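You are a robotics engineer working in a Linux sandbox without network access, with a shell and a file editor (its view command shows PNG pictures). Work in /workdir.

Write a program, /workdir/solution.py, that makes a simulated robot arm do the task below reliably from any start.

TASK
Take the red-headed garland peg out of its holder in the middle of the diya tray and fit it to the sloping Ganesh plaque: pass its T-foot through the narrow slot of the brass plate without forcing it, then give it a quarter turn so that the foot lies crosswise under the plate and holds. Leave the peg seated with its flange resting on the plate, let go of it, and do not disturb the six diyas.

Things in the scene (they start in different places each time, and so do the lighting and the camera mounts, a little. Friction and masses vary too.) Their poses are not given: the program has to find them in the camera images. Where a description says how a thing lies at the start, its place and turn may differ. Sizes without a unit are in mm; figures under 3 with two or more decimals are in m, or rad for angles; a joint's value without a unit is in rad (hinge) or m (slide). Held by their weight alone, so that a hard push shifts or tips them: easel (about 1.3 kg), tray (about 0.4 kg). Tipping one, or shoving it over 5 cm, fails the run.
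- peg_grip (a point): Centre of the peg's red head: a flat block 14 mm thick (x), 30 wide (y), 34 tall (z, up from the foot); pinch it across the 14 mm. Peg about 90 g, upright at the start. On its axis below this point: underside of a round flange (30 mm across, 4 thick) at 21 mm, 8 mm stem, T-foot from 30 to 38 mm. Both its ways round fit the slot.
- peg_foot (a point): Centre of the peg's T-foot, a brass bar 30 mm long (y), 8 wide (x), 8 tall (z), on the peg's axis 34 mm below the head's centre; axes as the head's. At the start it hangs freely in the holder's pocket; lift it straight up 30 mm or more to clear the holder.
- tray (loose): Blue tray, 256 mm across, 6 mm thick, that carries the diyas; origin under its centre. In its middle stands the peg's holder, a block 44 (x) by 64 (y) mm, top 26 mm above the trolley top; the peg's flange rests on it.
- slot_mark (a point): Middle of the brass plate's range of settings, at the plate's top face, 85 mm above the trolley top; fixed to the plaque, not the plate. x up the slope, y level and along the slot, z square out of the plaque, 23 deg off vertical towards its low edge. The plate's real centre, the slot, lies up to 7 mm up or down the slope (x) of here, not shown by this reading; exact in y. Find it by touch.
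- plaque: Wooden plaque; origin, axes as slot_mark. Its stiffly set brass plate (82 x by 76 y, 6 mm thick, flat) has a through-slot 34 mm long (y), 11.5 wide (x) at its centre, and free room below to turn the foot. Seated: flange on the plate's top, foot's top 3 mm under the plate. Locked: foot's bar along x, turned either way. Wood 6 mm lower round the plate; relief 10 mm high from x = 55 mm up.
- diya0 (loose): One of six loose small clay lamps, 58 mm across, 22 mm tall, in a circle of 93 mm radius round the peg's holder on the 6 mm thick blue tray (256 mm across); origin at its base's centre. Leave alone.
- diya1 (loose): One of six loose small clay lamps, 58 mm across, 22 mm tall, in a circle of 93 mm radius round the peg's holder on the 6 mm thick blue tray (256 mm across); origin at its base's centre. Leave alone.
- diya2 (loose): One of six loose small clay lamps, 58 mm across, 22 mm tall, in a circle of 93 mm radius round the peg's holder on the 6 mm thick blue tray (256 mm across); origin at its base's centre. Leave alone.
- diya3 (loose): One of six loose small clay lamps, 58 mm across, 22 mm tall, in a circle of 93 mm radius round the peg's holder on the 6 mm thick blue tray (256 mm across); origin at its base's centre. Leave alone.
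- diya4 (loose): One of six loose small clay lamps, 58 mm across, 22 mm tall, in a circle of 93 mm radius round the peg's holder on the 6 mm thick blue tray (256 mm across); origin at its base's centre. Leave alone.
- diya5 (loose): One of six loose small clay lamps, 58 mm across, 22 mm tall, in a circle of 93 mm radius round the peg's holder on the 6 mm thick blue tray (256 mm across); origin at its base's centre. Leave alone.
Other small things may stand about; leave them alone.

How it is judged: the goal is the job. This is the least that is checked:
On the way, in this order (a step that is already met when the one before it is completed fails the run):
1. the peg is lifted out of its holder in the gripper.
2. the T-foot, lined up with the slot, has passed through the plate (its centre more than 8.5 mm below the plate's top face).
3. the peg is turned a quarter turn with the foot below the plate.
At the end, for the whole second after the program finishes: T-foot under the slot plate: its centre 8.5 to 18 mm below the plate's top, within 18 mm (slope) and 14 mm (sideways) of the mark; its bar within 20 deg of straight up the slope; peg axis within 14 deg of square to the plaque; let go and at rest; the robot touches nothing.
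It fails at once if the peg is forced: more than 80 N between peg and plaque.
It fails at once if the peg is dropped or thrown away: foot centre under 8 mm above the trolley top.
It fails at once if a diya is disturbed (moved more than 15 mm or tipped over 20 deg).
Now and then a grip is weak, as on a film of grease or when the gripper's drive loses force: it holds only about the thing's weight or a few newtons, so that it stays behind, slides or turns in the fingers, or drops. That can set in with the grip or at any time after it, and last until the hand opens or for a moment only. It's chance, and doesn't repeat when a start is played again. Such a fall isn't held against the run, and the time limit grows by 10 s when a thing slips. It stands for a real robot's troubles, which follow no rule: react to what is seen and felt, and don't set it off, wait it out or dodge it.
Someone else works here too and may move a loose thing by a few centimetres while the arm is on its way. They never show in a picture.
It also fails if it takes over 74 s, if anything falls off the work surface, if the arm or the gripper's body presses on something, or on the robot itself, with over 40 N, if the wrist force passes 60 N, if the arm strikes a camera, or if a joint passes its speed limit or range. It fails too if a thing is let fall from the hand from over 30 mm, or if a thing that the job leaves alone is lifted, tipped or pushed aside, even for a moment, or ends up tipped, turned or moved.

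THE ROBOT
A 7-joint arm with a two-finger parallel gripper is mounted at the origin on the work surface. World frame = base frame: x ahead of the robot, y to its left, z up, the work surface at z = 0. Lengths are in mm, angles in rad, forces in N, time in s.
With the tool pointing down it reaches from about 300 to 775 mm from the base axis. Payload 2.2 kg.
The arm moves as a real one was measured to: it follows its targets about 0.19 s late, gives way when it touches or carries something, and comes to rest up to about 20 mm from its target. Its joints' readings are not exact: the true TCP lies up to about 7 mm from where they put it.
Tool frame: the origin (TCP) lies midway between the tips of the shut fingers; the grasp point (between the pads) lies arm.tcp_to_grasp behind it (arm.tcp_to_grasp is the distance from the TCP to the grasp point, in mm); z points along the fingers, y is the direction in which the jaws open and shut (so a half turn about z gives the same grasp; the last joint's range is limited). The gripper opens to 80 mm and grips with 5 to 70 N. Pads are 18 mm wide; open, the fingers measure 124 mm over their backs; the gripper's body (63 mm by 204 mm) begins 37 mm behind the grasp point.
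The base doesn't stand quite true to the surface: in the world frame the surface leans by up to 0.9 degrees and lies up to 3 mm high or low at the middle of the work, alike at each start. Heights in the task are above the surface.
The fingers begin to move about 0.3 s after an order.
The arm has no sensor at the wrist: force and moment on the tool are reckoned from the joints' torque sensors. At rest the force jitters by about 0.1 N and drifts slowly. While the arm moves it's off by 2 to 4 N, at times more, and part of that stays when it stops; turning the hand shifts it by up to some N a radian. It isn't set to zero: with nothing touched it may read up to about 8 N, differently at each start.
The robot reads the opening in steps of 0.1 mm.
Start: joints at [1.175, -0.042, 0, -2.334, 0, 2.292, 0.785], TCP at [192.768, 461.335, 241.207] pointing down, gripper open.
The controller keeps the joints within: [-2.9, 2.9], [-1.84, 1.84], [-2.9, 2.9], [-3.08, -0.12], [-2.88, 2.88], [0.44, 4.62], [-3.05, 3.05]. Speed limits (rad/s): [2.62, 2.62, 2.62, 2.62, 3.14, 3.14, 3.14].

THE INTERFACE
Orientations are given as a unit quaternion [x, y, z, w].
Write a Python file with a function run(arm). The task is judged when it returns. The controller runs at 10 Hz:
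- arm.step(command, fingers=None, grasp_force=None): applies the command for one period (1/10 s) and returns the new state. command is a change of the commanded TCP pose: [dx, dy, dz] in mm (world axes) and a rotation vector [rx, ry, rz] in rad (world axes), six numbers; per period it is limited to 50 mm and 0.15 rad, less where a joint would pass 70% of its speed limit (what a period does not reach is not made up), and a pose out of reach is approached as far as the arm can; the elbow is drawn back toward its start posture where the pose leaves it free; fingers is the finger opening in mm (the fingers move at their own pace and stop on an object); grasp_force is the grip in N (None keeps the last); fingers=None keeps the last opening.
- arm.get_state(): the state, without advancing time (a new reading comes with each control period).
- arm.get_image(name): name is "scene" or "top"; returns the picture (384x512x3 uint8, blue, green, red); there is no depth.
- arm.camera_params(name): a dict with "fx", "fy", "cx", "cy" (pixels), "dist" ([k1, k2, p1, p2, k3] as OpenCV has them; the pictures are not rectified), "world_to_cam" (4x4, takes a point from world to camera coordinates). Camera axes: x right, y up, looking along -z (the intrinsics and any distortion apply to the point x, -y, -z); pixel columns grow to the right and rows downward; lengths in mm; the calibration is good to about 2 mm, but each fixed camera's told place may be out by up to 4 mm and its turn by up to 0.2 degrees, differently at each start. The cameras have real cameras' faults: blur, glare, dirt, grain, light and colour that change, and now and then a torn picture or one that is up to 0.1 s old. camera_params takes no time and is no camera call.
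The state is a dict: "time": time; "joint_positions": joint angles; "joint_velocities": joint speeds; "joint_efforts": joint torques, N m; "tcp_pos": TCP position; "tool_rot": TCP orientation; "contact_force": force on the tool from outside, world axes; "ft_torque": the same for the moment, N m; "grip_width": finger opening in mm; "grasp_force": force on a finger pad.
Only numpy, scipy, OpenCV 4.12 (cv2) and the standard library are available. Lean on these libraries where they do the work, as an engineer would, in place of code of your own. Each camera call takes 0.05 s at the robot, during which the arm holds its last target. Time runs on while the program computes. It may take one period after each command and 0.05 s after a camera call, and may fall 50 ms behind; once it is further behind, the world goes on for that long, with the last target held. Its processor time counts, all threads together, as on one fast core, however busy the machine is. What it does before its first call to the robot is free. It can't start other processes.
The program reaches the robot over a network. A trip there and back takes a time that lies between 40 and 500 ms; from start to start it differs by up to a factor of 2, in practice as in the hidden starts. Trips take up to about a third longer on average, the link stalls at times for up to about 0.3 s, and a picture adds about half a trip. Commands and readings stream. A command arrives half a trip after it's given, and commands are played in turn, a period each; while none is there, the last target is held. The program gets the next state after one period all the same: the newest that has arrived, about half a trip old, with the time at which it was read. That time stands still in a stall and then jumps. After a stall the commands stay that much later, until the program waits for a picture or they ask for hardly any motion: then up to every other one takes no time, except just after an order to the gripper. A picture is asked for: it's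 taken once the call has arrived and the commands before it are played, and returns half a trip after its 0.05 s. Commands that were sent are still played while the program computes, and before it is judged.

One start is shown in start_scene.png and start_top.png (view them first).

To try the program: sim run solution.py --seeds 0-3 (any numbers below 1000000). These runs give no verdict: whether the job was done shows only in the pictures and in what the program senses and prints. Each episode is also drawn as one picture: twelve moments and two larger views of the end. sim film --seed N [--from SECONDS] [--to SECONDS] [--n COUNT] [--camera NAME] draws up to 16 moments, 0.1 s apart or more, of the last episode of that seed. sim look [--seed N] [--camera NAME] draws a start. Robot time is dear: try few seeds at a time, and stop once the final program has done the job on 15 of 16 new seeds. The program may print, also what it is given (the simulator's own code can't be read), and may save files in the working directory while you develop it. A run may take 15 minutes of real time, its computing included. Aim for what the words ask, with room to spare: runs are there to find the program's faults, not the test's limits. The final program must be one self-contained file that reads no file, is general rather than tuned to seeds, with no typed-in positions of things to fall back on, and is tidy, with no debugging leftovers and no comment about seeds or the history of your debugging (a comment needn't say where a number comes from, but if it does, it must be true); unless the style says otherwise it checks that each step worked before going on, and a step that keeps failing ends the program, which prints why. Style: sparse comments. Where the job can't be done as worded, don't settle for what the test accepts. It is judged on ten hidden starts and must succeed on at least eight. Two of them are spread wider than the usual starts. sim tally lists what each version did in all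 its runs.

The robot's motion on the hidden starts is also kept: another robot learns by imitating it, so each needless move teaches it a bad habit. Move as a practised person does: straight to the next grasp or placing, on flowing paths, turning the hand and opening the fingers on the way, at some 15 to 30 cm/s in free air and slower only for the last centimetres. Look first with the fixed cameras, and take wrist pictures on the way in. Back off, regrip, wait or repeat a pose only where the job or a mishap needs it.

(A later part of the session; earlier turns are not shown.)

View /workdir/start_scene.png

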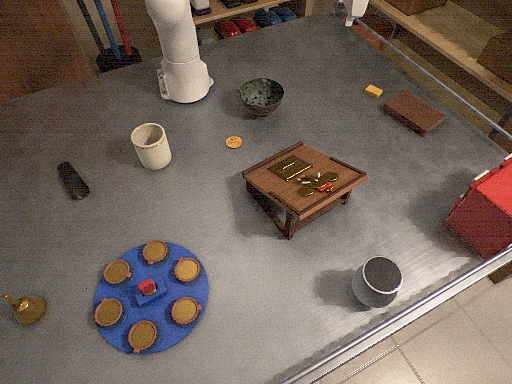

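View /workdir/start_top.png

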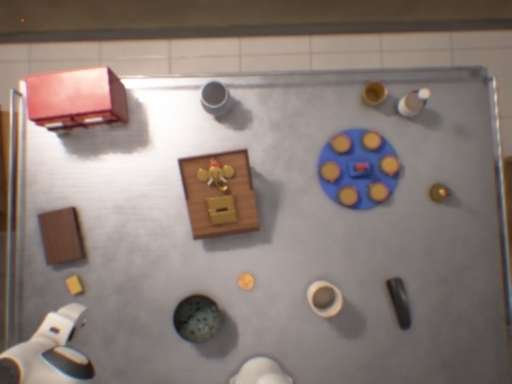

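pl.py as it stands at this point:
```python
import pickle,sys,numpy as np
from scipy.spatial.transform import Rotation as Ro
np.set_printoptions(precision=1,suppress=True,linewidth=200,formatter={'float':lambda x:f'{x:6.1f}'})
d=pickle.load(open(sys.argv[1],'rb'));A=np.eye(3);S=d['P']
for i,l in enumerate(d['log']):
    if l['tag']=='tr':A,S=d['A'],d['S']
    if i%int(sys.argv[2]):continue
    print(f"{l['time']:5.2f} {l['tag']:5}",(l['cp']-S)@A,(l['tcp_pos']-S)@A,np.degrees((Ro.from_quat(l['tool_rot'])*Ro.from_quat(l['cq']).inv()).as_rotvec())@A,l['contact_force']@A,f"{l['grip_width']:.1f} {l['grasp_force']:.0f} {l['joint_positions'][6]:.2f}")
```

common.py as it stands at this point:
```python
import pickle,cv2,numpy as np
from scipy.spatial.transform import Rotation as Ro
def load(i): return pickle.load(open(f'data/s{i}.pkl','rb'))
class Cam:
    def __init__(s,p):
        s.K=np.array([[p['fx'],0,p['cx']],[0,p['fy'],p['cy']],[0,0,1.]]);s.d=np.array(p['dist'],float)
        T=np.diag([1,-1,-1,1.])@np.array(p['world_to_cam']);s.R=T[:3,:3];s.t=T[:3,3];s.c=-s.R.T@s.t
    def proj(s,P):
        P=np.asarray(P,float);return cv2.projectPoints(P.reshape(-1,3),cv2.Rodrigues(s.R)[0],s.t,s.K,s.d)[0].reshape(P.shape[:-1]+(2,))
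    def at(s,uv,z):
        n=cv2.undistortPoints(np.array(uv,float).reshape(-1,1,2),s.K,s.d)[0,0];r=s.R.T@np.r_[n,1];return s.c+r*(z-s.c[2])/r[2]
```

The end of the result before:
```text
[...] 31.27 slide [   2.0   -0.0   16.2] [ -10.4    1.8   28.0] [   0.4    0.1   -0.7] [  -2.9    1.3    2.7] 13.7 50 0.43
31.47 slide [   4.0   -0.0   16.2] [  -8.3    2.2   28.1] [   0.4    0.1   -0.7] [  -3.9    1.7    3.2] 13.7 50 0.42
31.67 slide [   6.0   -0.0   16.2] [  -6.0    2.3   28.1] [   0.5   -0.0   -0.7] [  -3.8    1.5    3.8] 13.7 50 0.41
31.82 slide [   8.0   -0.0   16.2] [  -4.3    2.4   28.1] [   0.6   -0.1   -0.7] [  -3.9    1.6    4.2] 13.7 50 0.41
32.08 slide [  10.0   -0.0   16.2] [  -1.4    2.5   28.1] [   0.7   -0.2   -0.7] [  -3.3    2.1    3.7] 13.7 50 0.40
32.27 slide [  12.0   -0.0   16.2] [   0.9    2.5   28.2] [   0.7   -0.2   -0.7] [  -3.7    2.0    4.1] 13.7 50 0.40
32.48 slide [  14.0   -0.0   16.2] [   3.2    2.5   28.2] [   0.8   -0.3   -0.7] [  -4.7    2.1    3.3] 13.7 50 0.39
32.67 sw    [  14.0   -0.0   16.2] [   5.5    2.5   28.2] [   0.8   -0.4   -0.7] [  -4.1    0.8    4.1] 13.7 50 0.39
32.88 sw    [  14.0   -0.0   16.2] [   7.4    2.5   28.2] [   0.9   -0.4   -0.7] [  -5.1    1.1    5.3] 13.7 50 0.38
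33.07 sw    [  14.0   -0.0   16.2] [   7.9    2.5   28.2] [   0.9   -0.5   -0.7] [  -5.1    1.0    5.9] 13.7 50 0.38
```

View /workdir/pics/film_10_0.png

```bash
cd /workdir; python3 pl.py data/e1_630.pkl 3; cat > sn.py <<'E'
from common import *
rows=[]
for f in('582','630'):
    d=pickle.load(open(f'data/e1_{f}.pkl','rb'))
    for j,n in enumerate(('scene','top')):
        C=Cam(d['cam'][n]);r=[]
        for k,im in enumerate(d['imgs']):
            u=C.proj(d['P'] if k<4 else im[2]['tcp_pos']).round()
            w=121 if k<4 else 61
            r.append(cv2.resize(cv2.getRectSubPix(im[j],(w,w),tuple(u)),(240,240),interpolation=cv2.INTER_CUBIC))
        rows.append(np.hstack(r))
cv2.imwrite('z0.png',np.vstack(rows))
E
python3 sn.py
```

View /workdir/z0.png

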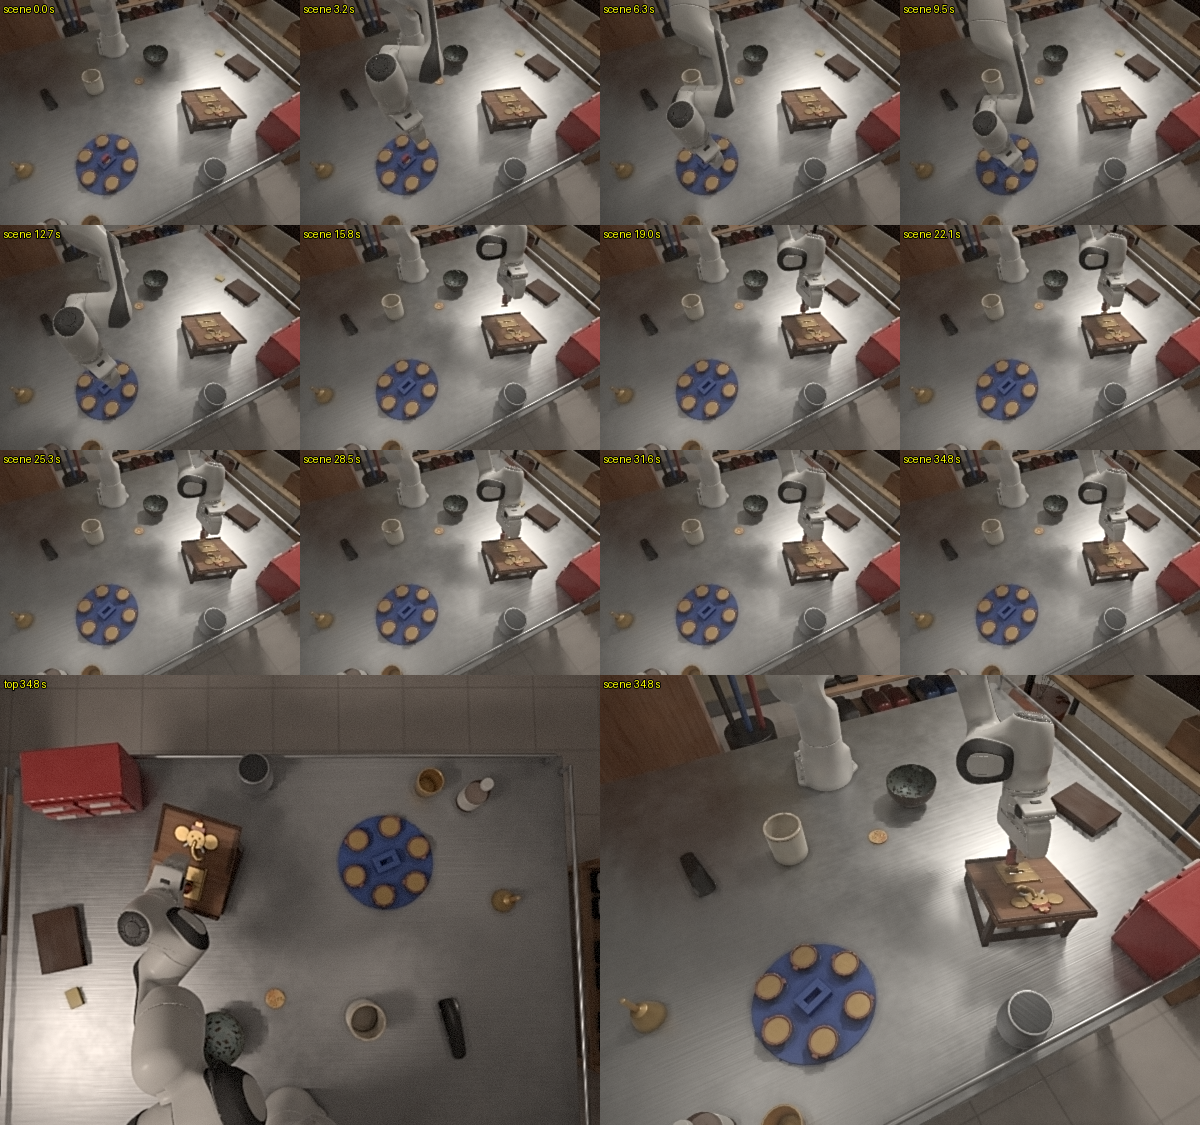

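```text
 0.36 a     [-487.3  236.6  192.9] [-488.9  237.4  193.1] [  -0.0    0.0   -0.1] [  -0.2   -2.5   -0.6] 80.4 0 0.79
 0.66 a     [-465.1  225.9  191.0] [-487.3  236.8  193.1] [  -0.0    0.0   -1.5] [  -0.2   -1.4   -0.6] 80.4 0 0.79
 0.96 a     [-421.5  204.7  187.1] [-464.6  226.0  191.8] [  -0.1    0.1   -3.0] [  -2.4   -0.2   -1.2] 80.4 0 0.72
 1.26 a     [-362.1  175.9  181.9] [-418.1  200.1  187.4] [  -0.4    0.4   -3.9] [  -0.8   -0.4   -0.4] 80.4 0 0.58
 1.56 a     [-293.0  142.3  175.8] [-360.0  166.2  181.3] [  -0.3    0.3   -4.4] [  -0.3    0.1   -0.2] 80.4 0 0.39
 1.86 a     [-220.0  106.8  169.4] [-294.8  132.9  176.8] [  -0.5   -0.1   -4.5] [  -2.1   -0.3   -0.2] 80.4 0 0.18
 2.17 a     [-149.0   72.3  163.1] [-220.6   97.5  170.5] [  -0.1   -0.6   -4.4] [  -1.4   -0.2   -2.1] 80.4 0 -0.04
 2.46 a     [ -85.8   41.6  157.6] [-151.7   64.7  163.3] [  -0.0   -1.2   -4.2] [  -1.4   -1.2   -1.7] 80.4 0 -0.23
 2.77 a     [ -36.2   17.6  153.2] [ -87.8   32.1  157.6] [  -0.5   -1.3   -3.5] [  -0.8   -0.1   -0.3] 80.4 0 -0.39
 3.06 a     [  -6.2    3.0  150.5] [ -41.4   10.5  152.4] [  -0.8   -1.2   -2.6] [   0.1    0.5    0.4] 80.4 0 -0.49
 3.37 aw    [   0.0    0.0  150.0] [ -11.2   -1.3  147.9] [  -0.7   -0.9   -1.5] [  -0.8    1.1   -0.1] 80.4 0 -0.55
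 3.66 aw    [   0.0    0.0  150.0] [  -3.7   -0.7  146.2] [  -0.2   -0.8   -1.2] [   0.8   -0.3   -1.4] 80.4 0 -0.55
 3.96 aw    [   0.0    0.0  150.0] [  -3.6    1.8  146.8] [   0.3   -0.6   -1.1] [   0.6   -0.3   -1.5] 80.4 0 -0.55
 4.27 aw    [   0.0    0.0  150.0] [  -3.5    1.7  146.5] [   0.5   -0.5   -1.0] [   0.2   -0.2   -2.0] 80.4 0 -0.55
 4.88 b     [   0.0    0.0  145.7] [  -3.2    1.5  146.3] [   0.5   -0.5   -0.6] [  -0.2   -0.3   -1.6] 80.4 0 -0.55
 5.17 b     [   0.0    0.0  100.0] [  -4.6    1.4  139.7] [   0.4    0.0   -0.6] [   1.2    0.2    2.3] 80.4 0 -0.55
 5.48 b     [   0.0    0.0   54.3] [  -4.0    0.9   91.8] [   0.1    0.8   -0.5] [   1.2   -0.2    0.7] 80.4 0 -0.55
 5.78 bw    [   0.0    0.0   50.0] [  -4.7    0.2   47.5] [  -0.2    1.0   -0.4] [   1.6   -1.1    0.2] 80.4 0 -0.55
 6.08 bw    [   0.0    0.0   50.0] [  -4.3    0.3   44.4] [  -0.1    0.9   -0.3] [   0.2   -0.8    0.6] 80.4 0 -0.55
 6.38 bw    [   0.0    0.0   50.0] [  -4.2    0.2   44.2] [  -0.1    0.9   -0.2] [  -0.7   -0.6    0.3] 80.4 0 -0.55
 6.97 c     [   0.2   -0.0   47.9] [  -4.2    0.1   44.1] [  -0.1    0.9   -0.0] [   0.2   -0.1    0.5] 80.4 0 -0.55
 7.26 c     [   2.1   -0.1   25.0] [  -4.1    0.3   43.4] [  -0.0    0.9    0.0] [  -0.1   -0.5    1.0] 80.4 0 -0.55
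 7.57 c     [   4.0   -0.2    2.2] [  -5.1   -1.1   21.3] [  -0.1    1.0    0.0] [   1.3   -0.1    1.3] 80.4 0 -0.55
 7.87 cw    [   4.2   -0.2    0.0] [  -5.1   -1.7   -1.3] [  -0.2    1.1    0.1] [   1.8   -0.7    0.4] 80.4 0 -0.55
 8.16 cw    [   4.2   -0.2    0.0] [  -2.9   -1.1   -1.4] [  -0.1    0.9    0.2] [   1.6   -0.6    0.6] 80.4 0 -0.55
 8.46 cw    [   4.2   -0.2    0.0] [  -2.5   -0.9   -1.0] [  -0.1    0.8    0.2] [   0.7   -0.8    0.2] 80.4 0 -0.55
 9.07 grip  [   4.2   -0.2    0.0] [  -2.5   -1.0   -1.1] [  -0.1    0.8    0.3] [   0.6   -0.8    0.2] 80.4 0 -0.55
 9.37 grip  [   4.2   -0.2    0.0] [  -2.5   -1.0   -1.1] [  -0.1    0.8    0.3] [   0.6   -0.7    0.4] 61.5 0 -0.55
 9.68 grip  [   4.2   -0.2    0.0] [  -2.5   -1.0   -1.1] [  -0.1    0.8    0.3] [   0.8   -0.6    0.5] 30.7 0 -0.55
 9.97 grip  [   4.2   -0.2    0.0] [  -0.5   -0.7   -0.3] [   0.0    0.5    0.3] [  -0.3   -1.6   -2.4] 13.9 48 -0.55
10.27 grip  [   4.2   -0.2    0.0] [  -0.4   -0.9   -0.5] [  -0.0    0.5    0.4] [   0.7   -1.6   -0.9] 14.0 2 -0.55
10.86 lift  [   4.2   -0.2   20.3] [  -0.3   -0.9   -0.4] [  -0.0    0.5    0.4] [   0.9   -1.2   -0.9] 14.0 2 -0.55
11.16 lift  [   4.2   -0.2   65.0] [   4.2    1.7   12.2] [   0.3   -0.2    0.4] [   0.6   -1.2   -2.6] 14.5 2 -0.55
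11.46 lift  [   4.2   -0.2  109.7] [   8.6    3.2   60.9] [   0.6   -0.7    0.5] [   1.5   -0.6   -1.2] 0.4 0 -0.55
11.76 lift  [   4.2   -0.2  130.0] [   7.8    3.0  106.8] [   0.7   -0.7    0.5] [   1.6    0.2   -3.3] 0.4 0 -0.55
12.06 liftw [   4.2   -0.2  130.0] [   6.7    2.7  123.2] [   0.7   -0.6    0.6] [   1.9   -1.5   -1.7] 0.4 0 -0.55
12.36 liftw [   4.2   -0.2  130.0] [   6.4    2.4  123.1] [   0.7   -0.5    0.6] [   1.9   -1.3   -1.7] 0.4 0 -0.55
12.97 tr    [ 168.0  315.8   28.7] [ 168.7  319.2   20.9] [   0.7   -0.6    0.3] [   0.8   -1.4   -1.6] 0.4 0 -0.55
13.27 tr    [ 157.2  295.6   33.5] [ 168.8  316.1   20.8] [   0.3    0.9   -0.6] [   1.6    0.7   -1.0] 0.4 0 -0.55
13.57 tr    [ 136.4  256.6   42.6] [ 161.2  293.5   22.3] [  -0.5    3.0   -2.5] [   1.4    0.3   -1.9] 0.4 0 -0.57
13.87 tr    [ 109.2  205.6   54.7] [ 143.0  250.2   30.3] [  -0.5    3.8   -3.2] [   1.2    1.4   -2.2] 0.4 0 -0.65
14.17 tr    [  79.1  149.1   68.0] [ 115.1  194.7   42.9] [  -1.0    4.4   -2.9] [   2.4    1.5   -0.5] 0.4 0 -0.78
14.47 tr    [  49.6   93.8   81.1] [  82.0  135.5   57.3] [  -1.0    4.6   -2.8] [   1.6    0.7   -1.0] 0.4 0 -0.96
14.77 tr    [  24.1   46.1   92.4] [  49.9   81.0   71.6] [  -0.4    4.2   -2.8] [  -0.5    0.9   -0.7] 0.4 0 -1.20
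15.07 tr    [   6.3   12.6  100.2] [  23.2   36.1   83.8] [   0.1    3.3   -2.3] [   1.2   -0.0   -0.5] 0.4 0 -1.44
15.37 tr    [  -0.5   -0.0  103.2] [   5.5    6.3   91.9] [   0.5    2.0   -1.6] [   2.1    0.2    0.9] 0.4 0 -1.62
15.67 dn    [  -6.6   -0.0   88.7] [  -0.2   -2.5   94.1] [   0.7    1.3   -1.0] [   0.4    0.1   -0.3] 0.4 0 -1.68
15.97 dn    [ -16.9   -0.0   64.4] [  -7.0    2.4   86.2] [   0.7    1.0   -0.8] [   0.5   -0.7    2.3] 0.4 0 -1.70
16.27 dnw   [ -20.0   -0.0   57.2] [ -19.7    3.2   62.9] [   0.6    1.2   -0.8] [   0.3    1.2    1.0] 0.4 0 -1.74
16.57 dnw   [ -20.0   -0.0   57.2] [ -23.6    3.3   55.4] [   0.6    1.3   -0.9] [   0.6   -0.6    1.7] 0.4 0 -1.74
16.87 dnw   [ -20.0   -0.0   57.2] [ -23.0    3.4   55.8] [   0.7    1.1   -0.9] [   0.0   -0.2    1.6] 0.4 0 -1.74
17.17 dnw   [ -20.0   -0.0   57.2] [ -22.5    3.4   56.1] [   0.8    1.0   -1.0] [  -0.3    0.0    1.9] 0.4 0 -1.74
17.77 ramp  [ -17.0   -0.0   57.2] [ -22.0    3.6   56.4] [   0.9    0.8   -1.1] [  -0.3    0.5    1.1] 0.4 0 -1.74
18.07 ramp  [ -14.0   -0.0   57.2] [ -21.4    4.5   56.3] [   0.9    0.9   -0.7] [  -0.8    0.3    1.3] 0.4 0 -1.74
18.38 ramp  [ -11.0   -0.0   57.2] [ -19.6    4.4   56.9] [   0.8    0.8   -0.2] [  -1.0   -0.7    1.3] 0.4 0 -1.74
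18.68 rw    [ -10.0   -0.0   57.2] [ -16.8    3.9   57.8] [   0.6    0.7    0.4] [  -0.6   -0.9    0.1] 0.4 0 -1.74
18.98 rw    [ -10.0   -0.0   57.2] [ -16.0    3.8   58.1] [   0.6    0.7    0.6] [  -0.8   -1.6   -0.3] 0.4 0 -1.74
19.27 ramp  [ -13.0   -0.0   57.2] [ -16.1    3.7   58.1] [   0.6    0.6    0.6] [  -0.6   -1.8   -0.6] 0.4 0 -1.74
19.57 ramp  [ -16.0   -0.0   57.2] [ -17.1    2.8   57.6] [   0.8    0.6    0.3] [   0.2   -1.7   -0.4] 0.4 0 -1.74
19.88 ramp  [ -19.0   -0.0   57.2] [ -18.2    2.0   57.1] [   0.9    0.6    0.1] [  -0.5   -1.6   -0.1] 0.4 0 -1.74
20.18 rw    [ -20.0   -0.0   57.2] [ -19.3    1.4   56.6] [   1.0    0.6   -0.1] [   0.2   -0.7    0.2] 0.4 0 -1.74
20.48 rw    [ -20.0   -0.0   57.2] [ -20.0    1.3   56.5] [   1.0    0.6   -0.1] [   0.2   -0.8   -0.6] 0.4 0 -1.74
20.77 ramp  [ -20.0    3.0   57.2] [ -20.0    1.7   56.5] [   1.1    0.6    0.1] [   0.1   -1.5    0.5] 0.4 0 -1.74
21.07 ramp  [ -20.0    6.0   57.2] [ -20.0    4.3   55.8] [   1.1    0.5    0.3] [   0.3   -3.0    0.6] 0.4 0 -1.74
21.38 ramp  [ -20.0    9.0   57.2] [ -19.9    7.1   55.0] [   1.1    0.5    0.5] [   0.4   -2.4    0.4] 0.4 0 -1.73
21.68 rw    [ -20.0   10.0   57.2] [ -19.9    9.8   54.2] [   1.1    0.5    0.5] [   0.5   -2.3    1.2] 0.4 0 -1.73
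21.98 rw    [ -20.0   10.0   57.2] [ -19.8   10.6   54.0] [   1.1    0.5    0.5] [   0.5   -1.8    0.6] 0.4 0 -1.72
22.27 ramp  [ -20.0    7.0   57.2] [ -20.1   10.0   54.2] [   1.1    0.5    0.5] [   1.2   -1.6    0.7] 0.4 0 -1.72
22.57 ramp  [ -20.0    4.0   57.2] [ -21.1    7.5   54.9] [   1.0    0.6    0.4] [   1.2    0.9    1.0] 0.4 0 -1.72
22.88 ramp  [ -20.0    1.0   57.2] [ -22.1    4.9   55.4] [   0.8    0.6    0.4] [   2.1    1.5    0.6] 0.4 0 -1.72
23.18 rw    [ -20.0   -0.0   57.2] [ -23.1    2.5   56.0] [   0.7    0.6    0.4] [   1.6    2.2    0.8] 0.4 0 -1.72
23.48 rw    [ -20.0   -0.0   57.2] [ -23.3    2.0   56.2] [   0.7    0.6    0.4] [   2.0    1.9    0.5] 0.4 0 -1.72
23.78 press [ -20.0   -0.0   54.2] [ -23.2    2.1   56.2] [   0.7    0.6    0.5] [   2.0    1.8    0.2] 0.4 0 -1.72
24.07 press [ -20.0    0.0   51.2] [ -24.3    2.9   54.5] [   0.8    0.8    0.6] [   0.8    0.0    0.0] 0.4 0 -1.72
24.38 press [ -20.0    0.0   48.2] [ -25.6    3.5   51.7] [   0.8    0.9    0.6] [   0.7    0.9    1.4] 0.4 0 -1.72
24.68 press [ -20.0    0.0   45.2] [ -26.6    4.0   49.1] [   0.8    1.0    0.6] [   1.3    0.3    1.4] 0.4 0 -1.71
24.98 press [ -20.0    0.0   42.2] [ -26.8    4.2   46.3] [   0.8    1.0    0.6] [   0.9   -0.3    1.2] 0.4 0 -1.71
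25.27 press [ -20.0    0.0   39.2] [ -26.8    4.1   43.3] [   0.8    1.0    0.6] [   1.7    0.6    2.1] 0.4 0 -1.71
25.57 press [ -20.0    0.0   36.2] [ -26.8    4.0   40.3] [   0.7    1.0    0.6] [   1.2    0.4    1.6] 0.4 0 -1.70
25.88 press [ -20.0    0.0   33.2] [ -26.8    4.0   37.2] [   0.7    1.0    0.6] [   0.9    0.7    1.3] 0.4 0 -1.70
26.18 press [ -20.0    0.0   30.2] [ -26.8    3.9   34.2] [   0.7    1.1    0.6] [   0.1    0.0    0.9] 0.4 0 -1.69
26.48 press [ -20.0    0.0   27.2] [ -26.8    3.9   31.3] [   0.7    1.1    0.6] [   0.3   -0.7    0.9] 0.4 0 -1.69
26.78 press [ -20.0    0.0   24.2] [ -26.8    3.9   28.2] [   0.7    1.1    0.6] [   0.5   -1.2    2.0] 0.4 0 -1.68
27.07 press [ -20.0    0.0   21.2] [ -26.8    3.9   25.3] [   0.7    1.1    0.6] [   0.6   -0.9    1.3] 0.4 0 -1.67
27.38 press [ -20.0    0.0   18.2] [ -26.8    3.8   22.3] [   0.7    1.1    0.6] [  -0.1   -0.4    0.5] 0.4 0 -1.67
27.68 press [ -20.0    0.0   15.2] [ -26.9    3.7   19.3] [   0.7    1.1    0.6] [   0.1   -0.7    1.6] 0.4 0 -1.66
27.98 press [ -20.0    0.0   12.2] [ -26.8    3.8   16.2] [   0.6    1.2    0.7] [   0.7    0.6    1.4] 0.4 0 -1.66
28.27 press [ -20.0    0.0    9.2] [ -26.8    3.7   13.3] [   0.6    1.2    0.7] [   1.3   -0.8    0.9] 0.4 0 -1.65
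28.58 press [ -20.0    0.0    6.2] [ -26.8    3.7   10.3] [   0.6    1.2    0.7] [   0.7   -1.1    1.2] 0.4 0 -1.64
28.88 press [ -20.0    0.0    3.2] [ -26.9    3.5    7.3] [   0.6    1.2    0.7] [   0.4   -0.1    0.5] 0.4 0 -1.64
29.18 press [ -20.0    0.0    0.2] [ -26.7    3.5    6.1] [   0.6    1.2    0.7] [  -0.2    1.7    3.6] 0.4 2 -1.63
29.48 press [ -20.0    0.0   -2.8] [ -26.6    3.5    6.0] [   0.5    1.3    0.7] [  -0.3    1.7    5.3] 0.4 2 -1.63
29.78 press [ -20.0    0.0   -5.8] [ -26.1    3.2    5.7] [   0.3    1.2    0.8] [  -0.7    1.5    7.1] 0.4 3 -1.62
30.07 press [ -20.0    0.0   -8.8] [ -24.7    2.7    5.0] [   0.2    1.0    0.8] [  -1.2    1.3    9.4] 0.4 4 -1.61
30.38 press [ -20.0    0.0  -11.8] [ -23.1    2.2    4.3] [   0.1    0.9    0.8] [  -0.8    2.7   10.1] 0.4 5 -1.61
30.68 pw    [ -20.0    0.0  -11.8] [ -21.6    1.6    3.6] [  -0.1    0.8    0.8] [  -0.4    3.2   10.3] 0.4 5 -1.60
30.98 pw    [ -20.0    0.0  -11.8] [ -21.3    1.6    3.5] [  -0.1    0.8    0.9] [  -0.1    3.0   10.3] 0.4 5 -1.60
31.58 slide [ -17.0    0.0  -11.8] [ -21.2    1.5    3.4] [  -0.1    0.8    0.8] [  -1.0    2.6   10.1] 0.4 5 -1.59
31.88 slide [ -14.0    0.0  -11.8] [ -19.3    0.9    2.7] [  -0.2    0.7    0.8] [  -2.4    2.9   10.0] 0.4 5 -1.58
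32.17 slide [ -11.0    0.0  -11.8] [ -17.1    0.2    1.8] [  -0.2    0.5    0.7] [  -2.2    2.3    8.9] 0.4 4 -1.58
32.48 slide [  -8.0    0.0  -11.8] [ -15.0   -0.4    1.0] [  -0.2    0.4    0.7] [  -2.1    2.3    9.6] 0.4 4 -1.57
32.77 slide [  -5.0    0.0  -11.8] [ -13.0   -1.0    0.1] [  -0.3    0.3    0.6] [  -3.1    1.9    9.1] 0.4 4 -1.57
33.08 slide [  -2.0    0.0  -11.8] [ -10.5   -1.4   -0.9] [  -0.3    0.1    0.6] [  -3.5    0.7    8.4] 0.4 3 -1.56
33.38 slide [   1.0    0.0  -11.8] [  -7.8   -1.4   -2.0] [  -0.3   -0.1    0.5] [  -3.2   -0.5    7.2] 0.4 3 -1.56
33.68 slide [   4.0    0.0  -11.8] [  -4.9   -1.2   -3.2] [  -0.3   -0.2    0.4] [  -3.9   -0.7    5.7] 0.4 2 -1.55
33.98 slide [   7.0    0.0  -11.8] [  -2.1   -0.8   -4.4] [  -0.2   -0.4    0.4] [  -3.2   -1.3    4.5] 0.4 2 -1.55
34.27 slide [  10.0    0.0  -11.8] [   0.2   -0.4   -5.3] [  -0.1   -0.3    0.3] [  -3.0   -1.2    4.8] 0.4 2 -1.54
34.58 slide [  13.0    0.0  -11.8] [   2.6   -0.1   -6.3] [  -0.1   -0.3    0.3] [  -3.2   -1.0    5.2] 0.4 1 -1.54
34.88 sw    [  14.0    0.0  -11.8] [   4.9    0.2   -7.2] [   0.0   -0.2    0.3] [  -2.7   -1.0    3.1] 0.4 1 -1.53
35.18 sw    [  14.0    0.0  -11.8] [   5.8    0.3   -7.6] [   0.0   -0.2    0.3] [  -2.9   -0.7    4.1] 0.4 1 -1.53
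```

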